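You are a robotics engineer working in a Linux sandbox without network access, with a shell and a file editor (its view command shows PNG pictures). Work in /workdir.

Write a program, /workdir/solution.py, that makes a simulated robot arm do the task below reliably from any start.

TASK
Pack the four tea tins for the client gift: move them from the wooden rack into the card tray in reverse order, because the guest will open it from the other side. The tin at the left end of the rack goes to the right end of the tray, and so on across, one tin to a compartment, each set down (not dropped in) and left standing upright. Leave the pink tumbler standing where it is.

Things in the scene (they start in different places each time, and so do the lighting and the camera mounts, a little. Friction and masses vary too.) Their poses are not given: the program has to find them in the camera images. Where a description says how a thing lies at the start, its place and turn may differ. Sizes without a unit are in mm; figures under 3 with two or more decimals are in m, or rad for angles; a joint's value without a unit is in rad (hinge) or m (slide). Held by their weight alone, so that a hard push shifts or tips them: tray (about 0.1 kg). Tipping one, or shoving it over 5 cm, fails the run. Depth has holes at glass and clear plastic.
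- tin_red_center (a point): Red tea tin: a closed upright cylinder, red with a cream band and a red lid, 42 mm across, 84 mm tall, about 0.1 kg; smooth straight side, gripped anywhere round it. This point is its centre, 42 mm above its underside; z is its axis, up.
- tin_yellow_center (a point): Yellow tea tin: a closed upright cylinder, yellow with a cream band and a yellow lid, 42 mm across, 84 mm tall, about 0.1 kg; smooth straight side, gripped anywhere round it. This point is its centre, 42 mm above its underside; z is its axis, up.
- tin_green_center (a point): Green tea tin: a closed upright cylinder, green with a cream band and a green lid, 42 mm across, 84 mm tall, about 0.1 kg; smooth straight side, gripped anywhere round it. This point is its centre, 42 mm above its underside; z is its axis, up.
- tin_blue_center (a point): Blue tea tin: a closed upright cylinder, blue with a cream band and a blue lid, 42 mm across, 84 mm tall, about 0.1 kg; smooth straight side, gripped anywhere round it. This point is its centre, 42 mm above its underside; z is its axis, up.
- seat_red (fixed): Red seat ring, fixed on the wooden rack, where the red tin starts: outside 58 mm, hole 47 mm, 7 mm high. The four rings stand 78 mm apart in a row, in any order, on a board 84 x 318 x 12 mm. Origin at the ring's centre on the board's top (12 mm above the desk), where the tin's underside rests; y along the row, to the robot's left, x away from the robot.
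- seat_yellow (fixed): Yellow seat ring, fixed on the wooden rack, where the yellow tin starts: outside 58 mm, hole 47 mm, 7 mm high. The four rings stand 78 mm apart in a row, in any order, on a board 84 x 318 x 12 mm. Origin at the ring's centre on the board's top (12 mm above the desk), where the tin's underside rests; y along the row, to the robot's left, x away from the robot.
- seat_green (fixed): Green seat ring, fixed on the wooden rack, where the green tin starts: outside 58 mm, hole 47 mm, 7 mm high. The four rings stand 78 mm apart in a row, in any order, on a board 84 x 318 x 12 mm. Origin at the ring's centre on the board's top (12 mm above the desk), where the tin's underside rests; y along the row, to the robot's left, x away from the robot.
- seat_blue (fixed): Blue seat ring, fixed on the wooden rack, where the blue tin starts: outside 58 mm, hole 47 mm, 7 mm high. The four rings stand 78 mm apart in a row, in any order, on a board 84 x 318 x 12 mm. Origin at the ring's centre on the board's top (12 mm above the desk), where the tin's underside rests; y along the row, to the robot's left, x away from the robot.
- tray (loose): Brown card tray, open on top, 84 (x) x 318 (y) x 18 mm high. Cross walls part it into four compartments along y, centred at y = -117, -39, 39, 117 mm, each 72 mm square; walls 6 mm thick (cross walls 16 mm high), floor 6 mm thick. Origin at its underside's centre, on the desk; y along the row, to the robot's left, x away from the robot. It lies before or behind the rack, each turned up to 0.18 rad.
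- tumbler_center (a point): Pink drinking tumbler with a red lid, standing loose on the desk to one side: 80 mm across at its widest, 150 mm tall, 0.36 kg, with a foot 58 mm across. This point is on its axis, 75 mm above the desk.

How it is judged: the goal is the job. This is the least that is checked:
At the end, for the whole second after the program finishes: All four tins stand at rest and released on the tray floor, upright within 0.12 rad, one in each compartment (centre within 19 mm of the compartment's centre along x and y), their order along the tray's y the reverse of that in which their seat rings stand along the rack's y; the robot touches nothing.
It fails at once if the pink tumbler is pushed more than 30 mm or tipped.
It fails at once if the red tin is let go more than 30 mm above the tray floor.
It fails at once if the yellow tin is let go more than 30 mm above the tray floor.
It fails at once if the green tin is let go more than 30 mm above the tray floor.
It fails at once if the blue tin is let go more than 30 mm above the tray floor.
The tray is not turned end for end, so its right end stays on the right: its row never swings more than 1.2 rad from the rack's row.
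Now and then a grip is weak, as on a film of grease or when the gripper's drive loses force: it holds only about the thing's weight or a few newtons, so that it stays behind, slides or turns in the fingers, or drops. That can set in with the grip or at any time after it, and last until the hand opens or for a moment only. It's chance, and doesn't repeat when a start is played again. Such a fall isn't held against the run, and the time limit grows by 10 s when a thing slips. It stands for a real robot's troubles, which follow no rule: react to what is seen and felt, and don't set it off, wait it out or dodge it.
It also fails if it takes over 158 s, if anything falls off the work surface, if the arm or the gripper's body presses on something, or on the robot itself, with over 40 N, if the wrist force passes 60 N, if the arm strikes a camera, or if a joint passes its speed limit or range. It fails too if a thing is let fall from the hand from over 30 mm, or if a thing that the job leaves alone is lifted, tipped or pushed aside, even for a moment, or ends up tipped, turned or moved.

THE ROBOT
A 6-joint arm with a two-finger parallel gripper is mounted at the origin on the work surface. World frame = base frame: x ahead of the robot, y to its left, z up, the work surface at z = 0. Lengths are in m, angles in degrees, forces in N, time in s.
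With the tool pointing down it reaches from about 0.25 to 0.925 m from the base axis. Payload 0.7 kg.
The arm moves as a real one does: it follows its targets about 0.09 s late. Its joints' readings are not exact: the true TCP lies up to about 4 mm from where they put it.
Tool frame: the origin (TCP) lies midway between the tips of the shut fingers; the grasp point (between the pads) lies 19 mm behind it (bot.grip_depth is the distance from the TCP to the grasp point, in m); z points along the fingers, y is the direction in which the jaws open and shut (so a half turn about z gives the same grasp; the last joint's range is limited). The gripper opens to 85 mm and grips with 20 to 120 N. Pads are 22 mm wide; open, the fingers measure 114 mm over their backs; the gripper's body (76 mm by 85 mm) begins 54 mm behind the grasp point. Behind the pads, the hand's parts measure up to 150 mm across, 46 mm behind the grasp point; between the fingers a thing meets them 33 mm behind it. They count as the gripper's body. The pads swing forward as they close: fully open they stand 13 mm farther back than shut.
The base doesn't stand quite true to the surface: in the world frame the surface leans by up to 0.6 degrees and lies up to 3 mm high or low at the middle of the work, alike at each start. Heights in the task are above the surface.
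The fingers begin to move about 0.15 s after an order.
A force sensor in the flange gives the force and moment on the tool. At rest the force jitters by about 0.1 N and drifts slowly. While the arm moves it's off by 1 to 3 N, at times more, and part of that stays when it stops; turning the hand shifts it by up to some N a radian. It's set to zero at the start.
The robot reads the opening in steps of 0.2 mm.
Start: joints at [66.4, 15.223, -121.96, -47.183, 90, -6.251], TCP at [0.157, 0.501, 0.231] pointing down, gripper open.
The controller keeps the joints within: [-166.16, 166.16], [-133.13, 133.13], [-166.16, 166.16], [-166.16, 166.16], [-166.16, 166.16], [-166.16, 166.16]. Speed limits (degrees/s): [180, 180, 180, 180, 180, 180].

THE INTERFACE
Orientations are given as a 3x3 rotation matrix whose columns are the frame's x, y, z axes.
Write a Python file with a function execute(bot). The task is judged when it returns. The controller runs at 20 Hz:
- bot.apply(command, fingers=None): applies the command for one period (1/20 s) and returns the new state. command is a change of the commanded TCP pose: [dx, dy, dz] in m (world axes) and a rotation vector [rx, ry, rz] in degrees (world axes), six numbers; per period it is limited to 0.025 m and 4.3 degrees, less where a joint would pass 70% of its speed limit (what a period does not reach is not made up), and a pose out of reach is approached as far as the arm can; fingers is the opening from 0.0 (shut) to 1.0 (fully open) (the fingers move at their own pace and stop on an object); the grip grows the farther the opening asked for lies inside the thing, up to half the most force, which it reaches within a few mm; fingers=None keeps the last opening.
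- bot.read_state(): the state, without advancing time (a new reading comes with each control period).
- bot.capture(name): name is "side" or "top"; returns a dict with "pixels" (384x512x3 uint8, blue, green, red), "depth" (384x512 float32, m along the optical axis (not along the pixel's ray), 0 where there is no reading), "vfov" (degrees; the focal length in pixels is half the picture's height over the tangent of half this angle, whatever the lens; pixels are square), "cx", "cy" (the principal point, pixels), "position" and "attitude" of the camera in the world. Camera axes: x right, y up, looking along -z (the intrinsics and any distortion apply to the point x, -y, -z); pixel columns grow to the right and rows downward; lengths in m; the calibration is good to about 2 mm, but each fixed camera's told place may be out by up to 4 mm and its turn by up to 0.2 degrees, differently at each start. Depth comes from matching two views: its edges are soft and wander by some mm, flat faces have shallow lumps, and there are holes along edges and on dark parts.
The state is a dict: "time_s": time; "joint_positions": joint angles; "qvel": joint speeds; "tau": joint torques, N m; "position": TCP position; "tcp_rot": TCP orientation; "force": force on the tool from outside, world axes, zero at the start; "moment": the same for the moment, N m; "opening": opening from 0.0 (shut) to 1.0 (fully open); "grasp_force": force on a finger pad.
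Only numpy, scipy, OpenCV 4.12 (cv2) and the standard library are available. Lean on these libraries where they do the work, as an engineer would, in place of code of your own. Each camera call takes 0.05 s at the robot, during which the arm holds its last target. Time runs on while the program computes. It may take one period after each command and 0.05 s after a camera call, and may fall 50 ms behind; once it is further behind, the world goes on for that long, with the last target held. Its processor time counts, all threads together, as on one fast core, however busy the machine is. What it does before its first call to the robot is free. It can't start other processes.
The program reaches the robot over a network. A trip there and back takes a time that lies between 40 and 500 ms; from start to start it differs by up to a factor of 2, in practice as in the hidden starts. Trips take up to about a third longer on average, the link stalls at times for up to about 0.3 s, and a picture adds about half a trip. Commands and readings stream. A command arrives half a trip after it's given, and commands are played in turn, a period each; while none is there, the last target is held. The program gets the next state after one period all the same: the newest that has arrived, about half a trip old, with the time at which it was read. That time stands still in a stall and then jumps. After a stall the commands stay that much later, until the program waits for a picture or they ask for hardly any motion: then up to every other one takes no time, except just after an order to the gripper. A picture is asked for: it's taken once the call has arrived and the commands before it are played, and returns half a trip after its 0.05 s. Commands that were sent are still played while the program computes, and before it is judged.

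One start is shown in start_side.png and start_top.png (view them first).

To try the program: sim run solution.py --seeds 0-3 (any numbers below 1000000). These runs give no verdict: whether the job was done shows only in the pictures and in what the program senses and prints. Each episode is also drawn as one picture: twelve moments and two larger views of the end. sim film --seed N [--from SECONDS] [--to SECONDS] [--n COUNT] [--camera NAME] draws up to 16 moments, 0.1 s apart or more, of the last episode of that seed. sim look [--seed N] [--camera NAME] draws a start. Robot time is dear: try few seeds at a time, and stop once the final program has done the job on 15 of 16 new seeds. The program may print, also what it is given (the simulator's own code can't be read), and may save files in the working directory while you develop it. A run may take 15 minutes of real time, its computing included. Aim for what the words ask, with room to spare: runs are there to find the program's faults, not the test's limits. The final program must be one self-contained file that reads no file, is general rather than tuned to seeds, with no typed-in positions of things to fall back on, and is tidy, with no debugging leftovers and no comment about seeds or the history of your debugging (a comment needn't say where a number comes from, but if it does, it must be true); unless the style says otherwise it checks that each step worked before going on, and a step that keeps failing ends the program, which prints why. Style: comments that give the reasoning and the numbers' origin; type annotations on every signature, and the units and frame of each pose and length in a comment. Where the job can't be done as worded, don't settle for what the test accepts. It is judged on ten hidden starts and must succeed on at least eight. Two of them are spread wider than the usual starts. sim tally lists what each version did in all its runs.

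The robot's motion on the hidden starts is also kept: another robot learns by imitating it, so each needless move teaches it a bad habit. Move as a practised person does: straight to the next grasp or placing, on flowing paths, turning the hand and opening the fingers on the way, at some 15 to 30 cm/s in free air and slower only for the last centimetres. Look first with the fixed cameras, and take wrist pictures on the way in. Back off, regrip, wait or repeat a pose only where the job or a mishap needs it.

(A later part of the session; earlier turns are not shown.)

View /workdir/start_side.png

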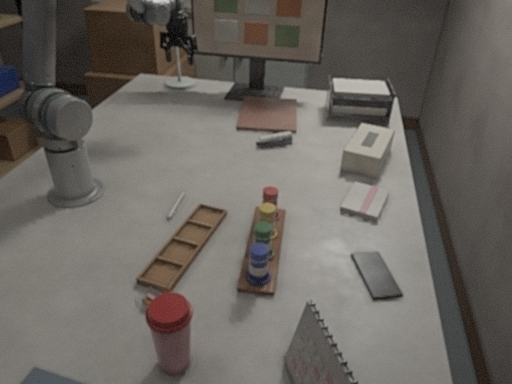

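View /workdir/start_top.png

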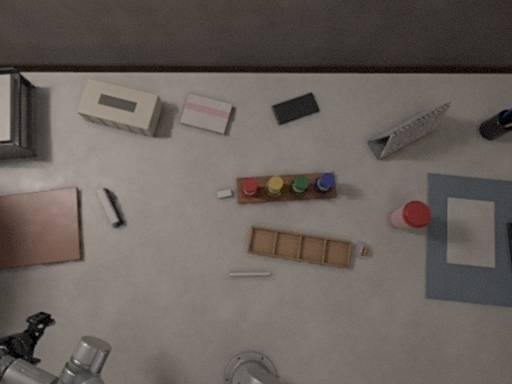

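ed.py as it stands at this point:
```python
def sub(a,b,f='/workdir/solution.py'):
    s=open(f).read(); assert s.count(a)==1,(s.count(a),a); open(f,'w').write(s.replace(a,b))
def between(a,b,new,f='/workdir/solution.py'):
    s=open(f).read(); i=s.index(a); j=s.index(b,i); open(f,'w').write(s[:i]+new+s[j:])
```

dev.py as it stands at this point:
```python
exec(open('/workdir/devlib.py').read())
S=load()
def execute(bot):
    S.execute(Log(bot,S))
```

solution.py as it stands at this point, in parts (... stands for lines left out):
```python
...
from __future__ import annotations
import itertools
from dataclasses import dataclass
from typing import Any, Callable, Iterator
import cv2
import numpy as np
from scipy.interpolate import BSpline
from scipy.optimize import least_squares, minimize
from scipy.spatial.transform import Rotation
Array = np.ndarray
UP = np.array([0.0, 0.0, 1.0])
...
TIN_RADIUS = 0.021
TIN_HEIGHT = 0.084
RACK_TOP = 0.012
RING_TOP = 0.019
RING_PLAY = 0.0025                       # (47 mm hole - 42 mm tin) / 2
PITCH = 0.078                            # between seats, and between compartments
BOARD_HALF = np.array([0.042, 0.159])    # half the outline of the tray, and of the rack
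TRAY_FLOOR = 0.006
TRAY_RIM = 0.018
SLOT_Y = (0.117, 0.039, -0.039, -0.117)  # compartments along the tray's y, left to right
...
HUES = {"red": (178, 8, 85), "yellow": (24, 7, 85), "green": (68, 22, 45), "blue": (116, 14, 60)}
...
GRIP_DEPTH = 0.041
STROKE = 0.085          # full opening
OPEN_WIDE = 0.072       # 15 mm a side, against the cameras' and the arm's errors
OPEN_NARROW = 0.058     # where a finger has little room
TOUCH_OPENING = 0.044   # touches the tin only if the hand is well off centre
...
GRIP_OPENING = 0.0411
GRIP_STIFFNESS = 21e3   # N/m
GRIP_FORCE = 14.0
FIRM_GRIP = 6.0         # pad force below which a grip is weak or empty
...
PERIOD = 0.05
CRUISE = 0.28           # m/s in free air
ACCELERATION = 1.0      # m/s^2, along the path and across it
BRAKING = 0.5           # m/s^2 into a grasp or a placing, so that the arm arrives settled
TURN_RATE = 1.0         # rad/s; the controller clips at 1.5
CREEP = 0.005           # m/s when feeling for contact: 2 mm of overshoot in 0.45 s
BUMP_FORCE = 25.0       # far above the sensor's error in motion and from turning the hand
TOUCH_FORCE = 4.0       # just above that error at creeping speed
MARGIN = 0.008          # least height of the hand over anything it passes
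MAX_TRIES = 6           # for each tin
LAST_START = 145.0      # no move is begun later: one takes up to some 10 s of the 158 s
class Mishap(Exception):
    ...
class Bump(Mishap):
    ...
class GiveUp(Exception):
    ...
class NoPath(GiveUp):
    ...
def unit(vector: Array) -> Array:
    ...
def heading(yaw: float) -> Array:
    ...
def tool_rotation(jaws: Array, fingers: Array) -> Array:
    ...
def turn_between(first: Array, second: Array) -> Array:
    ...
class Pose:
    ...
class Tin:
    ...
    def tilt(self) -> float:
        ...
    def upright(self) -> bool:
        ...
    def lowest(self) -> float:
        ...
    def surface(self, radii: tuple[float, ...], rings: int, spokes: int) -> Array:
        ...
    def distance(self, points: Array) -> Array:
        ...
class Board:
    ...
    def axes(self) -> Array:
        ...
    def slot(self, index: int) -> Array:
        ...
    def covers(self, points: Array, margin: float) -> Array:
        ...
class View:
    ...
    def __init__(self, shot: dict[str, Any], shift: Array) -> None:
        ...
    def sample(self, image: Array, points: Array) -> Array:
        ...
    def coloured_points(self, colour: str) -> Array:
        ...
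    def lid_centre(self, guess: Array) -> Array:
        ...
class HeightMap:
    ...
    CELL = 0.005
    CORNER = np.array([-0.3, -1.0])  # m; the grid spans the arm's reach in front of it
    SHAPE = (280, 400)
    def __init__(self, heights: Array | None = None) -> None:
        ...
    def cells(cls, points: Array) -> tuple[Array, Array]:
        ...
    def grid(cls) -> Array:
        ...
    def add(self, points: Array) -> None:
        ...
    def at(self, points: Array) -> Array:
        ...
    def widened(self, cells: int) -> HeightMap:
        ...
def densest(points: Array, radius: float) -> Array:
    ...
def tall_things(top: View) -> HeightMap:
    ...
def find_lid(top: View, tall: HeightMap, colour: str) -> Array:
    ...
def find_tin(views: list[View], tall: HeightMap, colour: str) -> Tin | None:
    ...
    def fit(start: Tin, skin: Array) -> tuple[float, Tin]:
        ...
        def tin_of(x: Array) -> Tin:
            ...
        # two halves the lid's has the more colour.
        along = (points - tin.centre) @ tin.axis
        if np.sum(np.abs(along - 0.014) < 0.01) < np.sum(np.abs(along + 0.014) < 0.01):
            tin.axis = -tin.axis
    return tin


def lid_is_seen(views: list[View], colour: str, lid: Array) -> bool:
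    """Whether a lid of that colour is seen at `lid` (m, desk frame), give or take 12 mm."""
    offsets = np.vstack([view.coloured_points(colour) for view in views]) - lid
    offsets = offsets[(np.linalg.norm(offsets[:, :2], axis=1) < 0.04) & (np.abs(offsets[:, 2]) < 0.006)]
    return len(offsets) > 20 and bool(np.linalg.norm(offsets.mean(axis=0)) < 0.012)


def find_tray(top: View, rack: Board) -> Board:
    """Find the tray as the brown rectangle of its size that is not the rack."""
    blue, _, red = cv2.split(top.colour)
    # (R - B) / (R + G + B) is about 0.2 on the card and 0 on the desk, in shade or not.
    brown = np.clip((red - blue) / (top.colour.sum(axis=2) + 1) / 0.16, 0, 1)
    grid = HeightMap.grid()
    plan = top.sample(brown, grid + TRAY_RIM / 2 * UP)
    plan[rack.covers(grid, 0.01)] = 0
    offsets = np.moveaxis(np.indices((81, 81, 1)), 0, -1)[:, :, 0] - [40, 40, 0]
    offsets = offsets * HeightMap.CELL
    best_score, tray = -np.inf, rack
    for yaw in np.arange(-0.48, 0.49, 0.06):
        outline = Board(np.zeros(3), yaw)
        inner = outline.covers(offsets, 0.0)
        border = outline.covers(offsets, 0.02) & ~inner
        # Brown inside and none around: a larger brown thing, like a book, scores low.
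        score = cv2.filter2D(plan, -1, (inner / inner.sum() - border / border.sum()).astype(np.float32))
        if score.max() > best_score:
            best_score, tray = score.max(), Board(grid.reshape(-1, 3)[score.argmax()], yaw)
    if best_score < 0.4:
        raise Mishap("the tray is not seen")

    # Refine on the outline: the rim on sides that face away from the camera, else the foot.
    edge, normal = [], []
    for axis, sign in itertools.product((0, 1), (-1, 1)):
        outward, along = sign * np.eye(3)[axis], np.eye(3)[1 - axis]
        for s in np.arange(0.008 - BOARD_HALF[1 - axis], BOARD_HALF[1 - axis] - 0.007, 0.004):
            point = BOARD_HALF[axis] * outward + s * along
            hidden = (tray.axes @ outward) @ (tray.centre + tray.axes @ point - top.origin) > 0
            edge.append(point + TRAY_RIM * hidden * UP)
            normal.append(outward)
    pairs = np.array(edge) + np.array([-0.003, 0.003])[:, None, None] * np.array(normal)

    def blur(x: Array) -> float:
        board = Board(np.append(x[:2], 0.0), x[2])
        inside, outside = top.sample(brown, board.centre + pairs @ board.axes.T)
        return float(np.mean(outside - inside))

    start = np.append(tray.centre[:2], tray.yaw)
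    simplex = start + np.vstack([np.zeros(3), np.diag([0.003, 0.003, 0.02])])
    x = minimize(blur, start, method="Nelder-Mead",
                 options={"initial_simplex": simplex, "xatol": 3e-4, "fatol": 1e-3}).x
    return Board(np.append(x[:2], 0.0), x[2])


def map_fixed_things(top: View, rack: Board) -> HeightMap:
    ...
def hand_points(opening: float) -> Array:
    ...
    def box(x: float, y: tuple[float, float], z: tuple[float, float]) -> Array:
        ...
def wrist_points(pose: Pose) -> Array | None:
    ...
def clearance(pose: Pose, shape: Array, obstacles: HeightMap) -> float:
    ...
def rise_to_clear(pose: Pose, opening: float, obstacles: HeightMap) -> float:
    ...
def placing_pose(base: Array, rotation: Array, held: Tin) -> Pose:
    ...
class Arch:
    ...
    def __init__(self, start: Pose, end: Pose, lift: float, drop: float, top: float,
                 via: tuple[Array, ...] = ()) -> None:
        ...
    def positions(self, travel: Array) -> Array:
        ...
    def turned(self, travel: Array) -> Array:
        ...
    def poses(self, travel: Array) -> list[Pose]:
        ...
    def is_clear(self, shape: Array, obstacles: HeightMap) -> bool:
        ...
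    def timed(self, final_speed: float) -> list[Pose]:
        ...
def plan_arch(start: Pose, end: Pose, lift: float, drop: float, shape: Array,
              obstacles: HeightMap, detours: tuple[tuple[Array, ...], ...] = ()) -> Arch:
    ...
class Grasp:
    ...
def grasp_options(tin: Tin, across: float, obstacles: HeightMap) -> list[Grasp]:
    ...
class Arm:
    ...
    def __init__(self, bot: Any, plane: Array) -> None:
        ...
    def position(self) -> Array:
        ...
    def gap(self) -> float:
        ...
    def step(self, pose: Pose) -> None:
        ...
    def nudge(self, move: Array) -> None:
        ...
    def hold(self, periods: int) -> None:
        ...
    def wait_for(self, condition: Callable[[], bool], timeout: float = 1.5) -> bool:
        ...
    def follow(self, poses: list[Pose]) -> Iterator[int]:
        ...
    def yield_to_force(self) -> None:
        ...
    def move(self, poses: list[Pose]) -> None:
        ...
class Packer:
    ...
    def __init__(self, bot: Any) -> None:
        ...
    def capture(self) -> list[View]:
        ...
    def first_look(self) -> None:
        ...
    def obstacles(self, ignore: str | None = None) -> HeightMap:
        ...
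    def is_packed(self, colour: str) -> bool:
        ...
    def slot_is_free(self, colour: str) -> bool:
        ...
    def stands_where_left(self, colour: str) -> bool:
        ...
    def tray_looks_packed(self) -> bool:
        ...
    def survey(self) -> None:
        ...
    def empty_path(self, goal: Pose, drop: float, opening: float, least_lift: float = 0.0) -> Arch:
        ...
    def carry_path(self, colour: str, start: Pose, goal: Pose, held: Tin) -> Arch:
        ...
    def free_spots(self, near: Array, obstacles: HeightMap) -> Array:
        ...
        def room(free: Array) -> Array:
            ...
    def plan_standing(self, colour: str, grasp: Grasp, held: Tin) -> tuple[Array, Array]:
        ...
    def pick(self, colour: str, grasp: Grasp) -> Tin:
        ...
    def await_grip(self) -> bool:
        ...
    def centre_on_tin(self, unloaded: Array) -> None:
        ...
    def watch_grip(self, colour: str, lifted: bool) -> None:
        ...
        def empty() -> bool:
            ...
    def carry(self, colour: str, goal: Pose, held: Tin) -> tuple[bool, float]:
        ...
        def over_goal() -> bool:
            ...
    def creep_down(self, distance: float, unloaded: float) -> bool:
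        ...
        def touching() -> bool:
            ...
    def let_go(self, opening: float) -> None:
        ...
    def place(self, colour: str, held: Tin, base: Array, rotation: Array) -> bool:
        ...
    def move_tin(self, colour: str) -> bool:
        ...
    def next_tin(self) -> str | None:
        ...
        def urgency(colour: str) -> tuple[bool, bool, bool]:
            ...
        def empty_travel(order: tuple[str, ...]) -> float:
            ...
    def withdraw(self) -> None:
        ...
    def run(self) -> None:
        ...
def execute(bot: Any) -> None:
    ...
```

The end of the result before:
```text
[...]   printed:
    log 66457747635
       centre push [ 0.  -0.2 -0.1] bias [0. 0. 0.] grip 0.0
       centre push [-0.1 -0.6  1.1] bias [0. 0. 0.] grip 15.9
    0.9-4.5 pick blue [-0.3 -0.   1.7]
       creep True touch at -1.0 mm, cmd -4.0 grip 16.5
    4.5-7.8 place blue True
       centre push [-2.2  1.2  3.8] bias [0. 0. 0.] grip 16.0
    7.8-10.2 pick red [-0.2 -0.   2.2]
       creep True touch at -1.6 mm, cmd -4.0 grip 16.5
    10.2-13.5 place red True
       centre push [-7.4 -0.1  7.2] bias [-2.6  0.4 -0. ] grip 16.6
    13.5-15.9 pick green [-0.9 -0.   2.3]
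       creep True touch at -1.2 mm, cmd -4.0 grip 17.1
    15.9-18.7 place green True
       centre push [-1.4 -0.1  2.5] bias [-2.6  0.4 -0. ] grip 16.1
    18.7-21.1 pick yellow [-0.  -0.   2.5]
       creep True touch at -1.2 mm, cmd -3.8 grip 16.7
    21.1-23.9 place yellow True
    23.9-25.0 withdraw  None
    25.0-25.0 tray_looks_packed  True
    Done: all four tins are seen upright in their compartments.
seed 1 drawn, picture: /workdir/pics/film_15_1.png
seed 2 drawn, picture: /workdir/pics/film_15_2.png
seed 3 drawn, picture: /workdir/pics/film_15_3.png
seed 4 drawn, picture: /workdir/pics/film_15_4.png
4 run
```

```bash
cd /workdir; awk '$1!="#"{f=sqrt($8^2+$9^2+$10^2); if(f>15)print}' data/r66359056214.txt | cut -c1-80; echo; awk '$1>4.6 && $1<8.6' data/r66431989874.txt | cut -c1-80 | awk 'NR%2';  python3 - <<'E'
import pickle,glob,numpy as np,cv2
fs=sorted(glob.glob('data/c66431989874*'))
C=[pickle.load(open(f,'rb'))['pixels'] for f in fs]
r=lambda i: cv2.resize(np.hstack([C[i][110:290,130:380],C[i+1][90:270,170:420]]),None,fx=2.5,fy=2.5,interpolation=cv2.INTER_CUBIC)
cv2.imwrite('v1.png',r(2))
import solution as S,mock
np.set_printoptions(precision=1,suppress=True)
L=[pickle.load(open(f,'rb')) for f in fs];st=pickle.load(open(glob.glob('data/g*')[0],'rb'))['state']
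b=mock.B(L[0],L[1],st);P=S.Packer(b);b.c={'top':L[2],'side':L[3]};V=P.capture()
for c in P.tins:
    lid=P.tray.slot(P.slots[c])+.084*S.UP
    for v in V:
        o=v.coloured_points(c)-lid;o=o[(np.linalg.norm(o[:,:2],axis=1)<.04)&(abs(o[:,2])<.006)];print(c,len(o),o.mean(0)*1e3 if len(o) else '')
E
```

View /workdir/v1.png

View /workdir/pics/film_15_1.png

```text
8.00  397.6 133.8 43.9  398.4 134.3 46.9  -2.2 -0.0 15.3  72.0 41.3 17.6  11 41 
8.05  397.6 133.8 45.9  398.5 134.3 46.9  -3.3 0.1 17.3  72.0 41.3 17.9  11 41 -
8.10  397.6 133.8 49.6  398.6 134.4 46.8  -3.9 -0.3 20.2  72.0 41.3 18.1  11 41 
8.15  397.6 133.8 55.7  398.7 134.4 46.8  -4.3 -0.2 22.6  72.0 41.3 18.4  11 41 
8.20  397.6 133.8 64.5  398.9 134.4 46.8  -4.4 0.1 23.3  72.0 41.3 18.8  11 41 -
8.25  397.6 133.8 75.1  399.0 134.5 46.7  -6.4 -0.2 26.1  72.0 41.3 19.5  11 41 
8.30  397.6 133.8 85.7  399.1 134.5 46.7  -5.6 -0.3 25.3  72.0 41.3 19.4  11 41 
13.85  399.3 212.0 56.2  400.7 212.9 47.2  -3.1 0.3 16.5  72.0 41.3 18.1  21 40 
13.90  399.3 212.0 64.9  400.9 213.0 47.1  -3.9 0.1 18.8  72.0 41.3 18.3  21 41 
13.95  399.3 212.0 75.7  401.0 213.1 47.1  -4.4 -0.3 20.0  72.0 41.3 18.4  21 41
14.00  399.3 212.0 86.7  401.1 213.1 47.1  -4.0 -0.2 20.0  72.0 41.3 18.4  21 41
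18.85  395.8 56.0 46.0  396.5 55.8 46.8  -2.7 1.2 16.8  72.0 41.3 18.0  -0 42 -1
18.90  395.8 56.0 49.7  396.7 55.8 46.8  -3.9 0.5 19.3  72.0 41.3 18.2  -0 42 -1
18.95  395.8 56.0 55.8  396.9 55.8 46.8  -4.1 0.6 21.1  72.0 41.3 18.5  -0 42 -1
19.00  395.8 56.0 64.6  397.1 55.8 46.8  -5.2 0.7 23.8  72.0 41.3 18.8  -0 42 -1
19.05  395.8 56.0 75.1  397.2 55.8 46.7  -5.8 1.0 25.3  72.0 41.3 19.4  -0 42 -1
19.10  395.8 56.0 85.6  397.2 55.8 46.7  -4.9 0.8 24.0  72.0 41.3 19.2  -0 42 -1
25.30  401.0 289.6 56.2  402.4 290.7 47.3  -2.2 -0.4 16.5  72.0 41.3 17.8  29 41
25.35  401.0 289.6 65.0  402.6 290.8 47.3  -2.8 -1.0 17.9  72.0 41.3 17.9  29 41
25.40  401.0 289.6 76.2  402.7 290.9 47.3  -3.1 -1.0 19.1  72.0 41.3 18.1  29 41
25.45  401.0 289.6 89.2  402.7 290.9 47.3  -2.9 -1.2 18.8  72.0 41.3 18.1  29 41

4.64  486.1 -43.2 54.2  488.4 -43.4 55.2  -6.0 1.3 8.5  41.1 44.2 3.5  -12 39 -1
4.74  483.1 -42.7 54.2  488.4 -43.4 55.2  -6.2 1.2 8.0  41.1 44.2 3.5  -12 39 -1
4.84  483.1 -42.7 54.2  488.3 -43.4 55.2  -5.2 1.5 8.2  41.1 44.2 3.4  -12 39 -1
4.94  483.1 -42.7 54.2  486.0 -42.9 55.3  0.5 -0.6 0.2  41.1 43.9 0.3  -12 39 -1
5.04  483.1 -42.7 56.2  483.8 -42.4 55.1  1.2 0.2 1.9  41.1 41.3 16.0  -12 39 -1
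5.14  483.1 -42.7 66.1  483.8 -42.4 55.2  1.4 0.1 2.3  41.1 41.3 16.0  -12 39 -1
5.24  483.1 -42.7 83.4  483.8 -42.4 55.1  1.2 0.1 1.6  41.1 41.3 16.0  -12 39 -1
5.34  484.0 -43.6 96.8  482.6 -42.2 55.3  0.3 -0.2 -2.3  41.1 41.3 16.1  -12 39 
5.44  492.5 -52.1 105.0  480.0 -41.6 63.2  -0.4 0.6 -2.5  41.1 41.3 16.1  -12 37
5.54  508.8 -68.2 110.4  478.1 -41.2 79.3  -2.1 -0.2 -0.6  41.2 41.3 16.1  -12 3
5.64  528.5 -87.7 113.0  480.5 -42.7 93.6  -0.7 2.3 -1.0  41.2 41.3 16.1  -12 32
5.74  548.3 -107.4 114.0  489.5 -51.2 102.0  -0.0 0.4 -0.6  41.2 41.3 16.1  -13 
5.84  568.2 -127.1 113.9  506.2 -67.2 108.2  -1.1 0.7 -0.2  41.2 41.3 16.1  -14 
5.94  588.1 -146.8 112.5  526.8 -87.0 113.1  -0.5 -0.7 -1.2  41.2 41.3 16.1  -16
6.04  607.7 -166.3 108.9  546.7 -106.8 114.1  -1.5 2.0 -0.2  41.2 41.3 16.1  -17
6.14  623.8 -182.3 101.8  566.5 -126.5 113.7  -0.6 0.4 -1.5  41.2 41.3 16.1  -18
6.24  631.7 -190.1 91.5  586.5 -146.2 112.1  -0.9 -0.8 -1.5  41.2 41.3 16.1  -19
6.34  632.6 -191.0 81.8  606.1 -165.4 108.5  -0.4 1.9 -1.2  41.2 41.3 16.1  -21 
6.44  632.6 -191.0 73.8  621.6 -180.9 101.2  1.4 -0.2 -0.2  41.2 41.3 16.1  -21 
6.54  632.6 -191.0 65.8  628.1 -188.2 89.9  2.4 -1.0 -1.0  41.2 41.3 16.1  -22 4
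6.64  632.6 -191.0 57.9  629.6 -189.3 79.9  -0.7 -0.0 -1.7  41.2 41.3 16.1  -22 
6.74  632.6 -191.0 51.9  630.8 -189.8 72.7  1.7 0.2 -0.9  41.2 41.3 16.1  -22 44
6.84  632.6 -191.0 50.0  631.7 -190.2 65.4  1.1 0.0 -0.4  41.2 41.3 16.1  -22 45
6.94  632.6 -191.0 49.6  632.2 -190.4 57.7  0.6 0.5 -0.3  41.2 41.3 16.1  -22 46
7.04  632.6 -191.0 49.1  632.2 -190.4 51.7  0.1 0.4 -1.4  41.2 41.3 16.1  -22 46
7.14  632.6 -191.0 48.6  632.3 -190.4 49.8  0.6 0.2 -0.7  41.2 41.3 16.1  -22 47
7.24  632.6 -191.0 48.1  632.6 -190.5 49.9  -0.5 -0.2 -0.6  41.2 41.3 16.1  -22 
7.34  632.6 -191.0 47.6  632.7 -190.6 49.9  -1.2 0.4 -1.0  41.2 41.3 16.1  -22 4
7.44  632.6 -191.0 47.1  632.7 -190.6 49.2  -0.1 0.0 -0.7  41.2 41.3 16.1  -22 4
7.54  632.6 -191.0 46.6  632.6 -190.5 48.6  -0.4 -0.0 -1.2  41.2 41.3 16.1  -22 
7.64  632.6 -191.0 46.1  632.6 -190.5 48.0  -0.0 -0.1 -0.9  41.2 41.3 16.1  -22 
7.74  632.6 -191.0 45.6  632.8 -190.6 47.8  -1.4 0.2 1.8  41.2 41.3 16.4  -22 47
7.84  632.6 -191.0 45.1  633.2 -190.8 47.8  -2.4 0.2 3.7  41.2 41.3 16.6  -22 47
7.94  632.6 -191.0 45.1  633.5 -190.9 47.8  -2.6 0.5 7.3  72.0 41.3 16.9  -22 47
8.04  632.6 -191.0 47.1  633.8 -191.0 47.8  -3.0 1.3 9.7  72.0 41.3 17.2  -22 47
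8.14  632.6 -191.0 57.0  634.1 -191.1 47.8  -3.7 1.4 11.2  72.0 41.3 17.3  -22 4
8.24  632.6 -191.0 76.4  634.0 -191.1 47.3  -0.3 -0.1 0.4  72.0 46.0 0.0  -22 47
8.34  632.5 -191.0 96.9  633.1 -190.7 46.8  -0.1 -0.2 -0.4  72.0 60.6 0.0  -22 4
8.44  625.8 -191.1 111.1  631.1 -189.9 53.5  1.7 -1.3 -2.1  72.0 71.9 0.0  -22 4
8.54  607.8 -191.5 121.4  631.1 -189.9 73.1  1.6 0.2 -1.5  72.0 72.1 0.0  -22 44
green 101 [-1.5 -2.  -1.1]
green 122 [-0.1 -5.4 -1.9]
red 119 [-1.2 -2.6 -1.3]
red 38 [  2.5 -16.5  -3.2]
blue 122 [-0.5 -3.9  0.1]
blue 93 [  0.1 -10.   -0. ]
yellow 0 
yellow 21 [  1.7 -18.5  -3.7]
```

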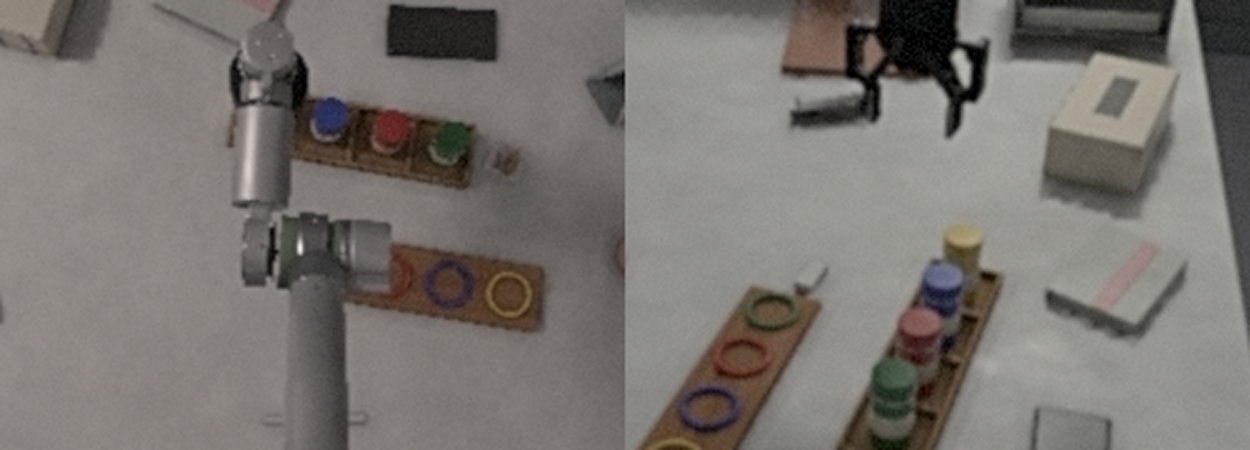

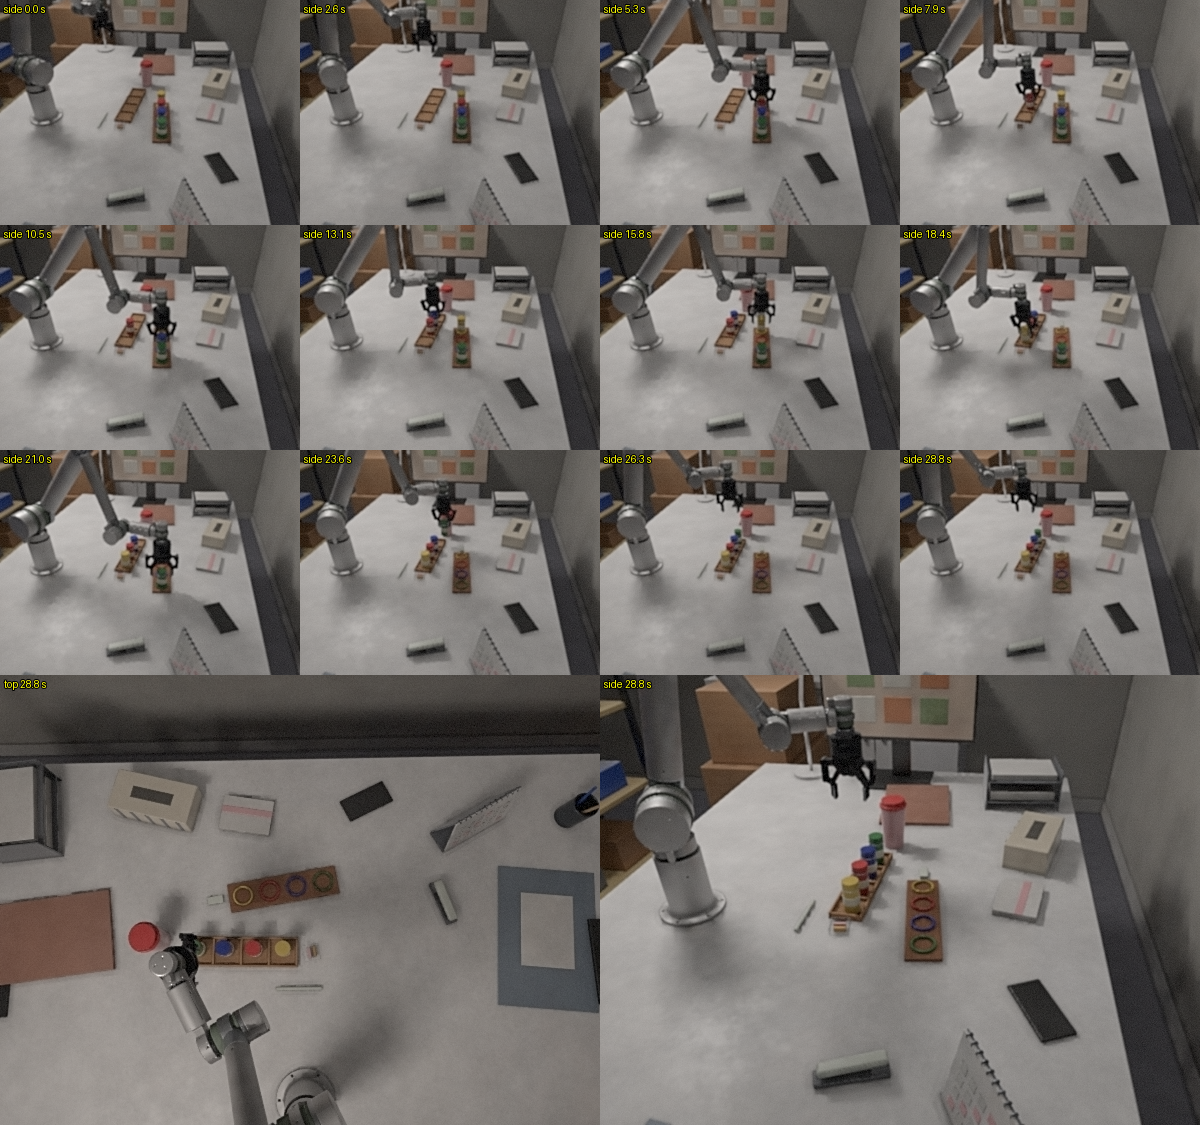

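```bash
cd /workdir; python3 - <<'E'
from ed import *
between('def lid_is_seen','def find_tray','''def lid_is_seen(views: list[View], colour: str, lid: Array) -> bool:
    """Whether a tin of that colour has its lid at `lid` (m, desk frame), give or take 12 mm."""
    # Glare can bleach the lid, so its place is taken from depth and its colour from around it.
    coloured = np.vstack([view.coloured_points(colour) for view in views]) - lid
    offsets = np.vstack([view.points[view.in_reach] for view in views]) - lid
    offsets = offsets[(np.linalg.norm(offsets[:, :2], axis=1) < 0.04) & (np.abs(offsets[:, 2]) < 0.005)]
    return bool(np.sum(np.linalg.norm(coloured, axis=1) < 0.035) > 15 and len(offsets) > 20
                and np.linalg.norm(offsets.mean(axis=0)) < 0.012)


''')
E
cat > t_slide.py <<'E'
exec(open('/workdir/devlib.py').read())
S=load()
def execute(bot):
    L=Log(bot,S);S.GRIP_DEPTH=.023;S.GRIP_STIFFNESS=1e9;S.FIRM_GRIP=4.
    pk=S.Packer.pick;G=iter([.0414,.04125,.0411,.0411])
    def pick(self,c,g):
        S.GRIP_OPENING=next(G);h=pk(self,c,g);h.centre[2]-=.018;return h
    S.Packer.pick=pick
    S.execute(L)
E
sim run t_slide.py --seeds 5-6 | tee out.txt; for i in $(grep -o 'log [0-9]*' out.txt | cut -c5-); do echo $i; awk '$1!="#"{f=sqrt($8^2+$9^2+$10^2); if(f>12)print}' data/r$i.txt | cut -c1-76 | awk 'NR%3==0'; done
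```

```text
seed 5: stopped at 11.90 s: the force at the wrist passed 60 N (11.9 s, 0.21 s of it while the program computed)
  peaks (forces smoothed over 0.04 s; joint_speed as a share of its limit): {'wrist_N': 60.66, 'joint_speed': 0.25}
  printed:
    log 66730387564
       centre push [ 0.4 -0.3 -0.4] bias [0. 0. 0.] grip 0.0
       centre push [-0.6 -0.1  0.8] bias [0. 0. 0.] grip 5.8
    1.0-5.1 pick blue [-0.2 -0.  19.6]
       creep True touch at 6.6 mm, cmd -1.0 grip 15.4
    5.1-7.3 place blue True
       centre push [-0.2 -0.2  1.6] bias [0. 0. 0.] grip 8.4
    7.3-9.6 pick yellow [-0.4 -0.  19.8]
seed 6: ran (17.59 s, 0.31 s of it while the program computed)
  peaks (forces smoothed over 0.04 s; joint_speed as a share of its limit): {'wrist_N': 51.15, 'joint_speed': 0.31}
  printed:
    log 66555286245
       centre push [0.1 0.3 0.5] bias [0. 0. 0.] grip 0.3
       centre push [-0.8 -0.4  2.7] bias [0. 0. 0.] grip 7.2
    0.9-4.5 pick red [-0.4 -0.  19.6]
       creep True touch at 7.9 mm, cmd -6.3 grip 20.6
    4.5-8.0 place red False
    8.0-9.2 withdraw  None
    9.2-9.2 stands_where_left red True
       centre push [-4.   0.6  6.7] bias [-2.4  0.1 -0. ] grip 14.5
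    9.2-11.8 pick blue [ 1.  -0.  20.6]
       creep False touch at 8.9 mm, cmd -6.3 grip 22.3
    11.8-16.0 place blue False
    Stopped: the hand bumped into something.
seed 5 drawn, picture: /workdir/pics/film_17_5.png
seed 6 drawn, picture: /workdir/pics/film_17_6.png
2 run
66730387564
7.08  451.4 141.3 51.1  455.0 140.3 62.8  -9.2 -2.5 25.8  41.4 41.6 12.2  10
7.23  451.4 141.3 50.6  455.2 141.0 57.1  -11.8 -1.5 35.2  72.0 41.6 16.4  1
7.38  451.4 141.3 52.6  455.2 141.1 56.8  -13.4 -2.7 37.2  72.0 41.6 17.4  1
7.53  451.4 141.3 71.2  455.4 141.2 56.7  -15.2 -2.6 42.1  72.0 41.6 19.2  1
11.73  464.4 218.4 51.7  468.2 219.0 66.0  -14.0 -3.1 36.8  41.2 41.3 17.1  
66555286245
6.73  698.4 -22.8 49.3  701.5 -23.2 61.6  -8.0 1.4 22.1  41.4 41.6 10.7  -7 
6.89  698.4 -22.8 48.5  703.2 -23.4 58.0  -11.7 0.3 30.3  41.4 41.6 15.1  -7
7.04  698.4 -22.8 47.8  703.7 -23.4 58.1  -12.0 1.1 30.2  41.4 41.6 15.5  -7
7.18  698.4 -22.8 47.0  704.1 -23.5 58.0  -12.3 1.0 32.6  41.4 41.6 16.2  -7
7.33  698.4 -22.8 46.3  704.5 -23.5 57.9  -13.7 1.6 35.7  41.4 41.6 17.5  -7
7.48  698.4 -22.8 45.5  705.0 -23.6 57.9  -13.6 0.9 37.2  41.4 41.6 18.0  -7
7.64  698.4 -22.8 44.8  705.5 -23.6 57.8  -13.8 1.3 38.5  41.4 41.6 19.2  -7
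7.79  698.4 -22.8 44.0  706.0 -23.6 57.8  -14.7 1.6 42.0  41.4 41.6 20.1  -7
7.93  698.4 -22.8 43.5  706.3 -23.7 57.6  -17.4 1.5 45.8  72.0 41.6 21.6  -7
8.08  698.4 -22.8 45.5  706.7 -23.7 57.6  -16.9 1.7 45.8  72.0 41.6 21.9  -7
8.24  698.4 -22.8 64.1  706.9 -23.8 57.4  -18.8 1.4 47.9  72.0 41.6 23.0  -7
13.93  705.9 131.6 50.6  710.9 132.5 65.6  -9.7 -0.8 25.0  41.3 41.6 12.0  6
14.07  705.9 131.6 49.9  711.4 132.6 61.1  -12.4 -0.9 30.0  41.3 41.6 15.9  
14.22  705.9 131.6 49.1  711.8 132.6 61.1  -12.0 -0.5 32.2  41.3 41.6 16.6  
14.38  705.9 131.6 48.4  712.2 132.7 61.0  -13.2 -0.9 35.8  41.3 41.6 17.2  
14.53  705.9 131.6 47.6  712.7 132.7 61.0  -14.3 -0.9 38.0  41.3 41.6 17.7  
14.68  705.9 131.6 46.9  713.1 132.8 60.9  -16.3 -1.5 41.6  41.3 41.6 19.1  
14.82  705.9 131.6 46.1  713.3 132.8 60.7  -18.9 -1.8 44.5  41.3 41.6 20.4  
14.97  705.9 131.6 45.4  714.0 132.8 60.7  -16.0 -0.8 44.1  41.3 41.6 20.2  
15.12  705.9 131.6 44.9  714.3 132.9 60.5  -18.0 -1.2 47.0  41.3 41.6 21.6  
15.28  705.9 131.6 44.9  714.4 132.9 60.0  -20.2 -1.5 49.5  41.3 41.6 22.8  
15.43  705.9 131.6 44.9  714.8 132.9 60.0  -16.7 -0.8 47.3  41.3 41.6 22.3  
15.58  705.9 131.6 44.9  714.8 132.9 60.0  -16.8 -0.9 47.4  41.3 41.6 22.3  
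15.73  705.9 131.6 44.9  714.8 132.9 60.0  -16.9 -1.0 47.4  41.3 41.6 22.3  
15.88  705.9 131.6 44.9  714.8 132.9 60.0  -16.3 -1.1 47.4  41.3 41.6 22.3  
16.02  705.9 131.6 44.9  714.8 132.9 60.0  -16.5 -0.9 47.3  72.0 41.6 22.3
```

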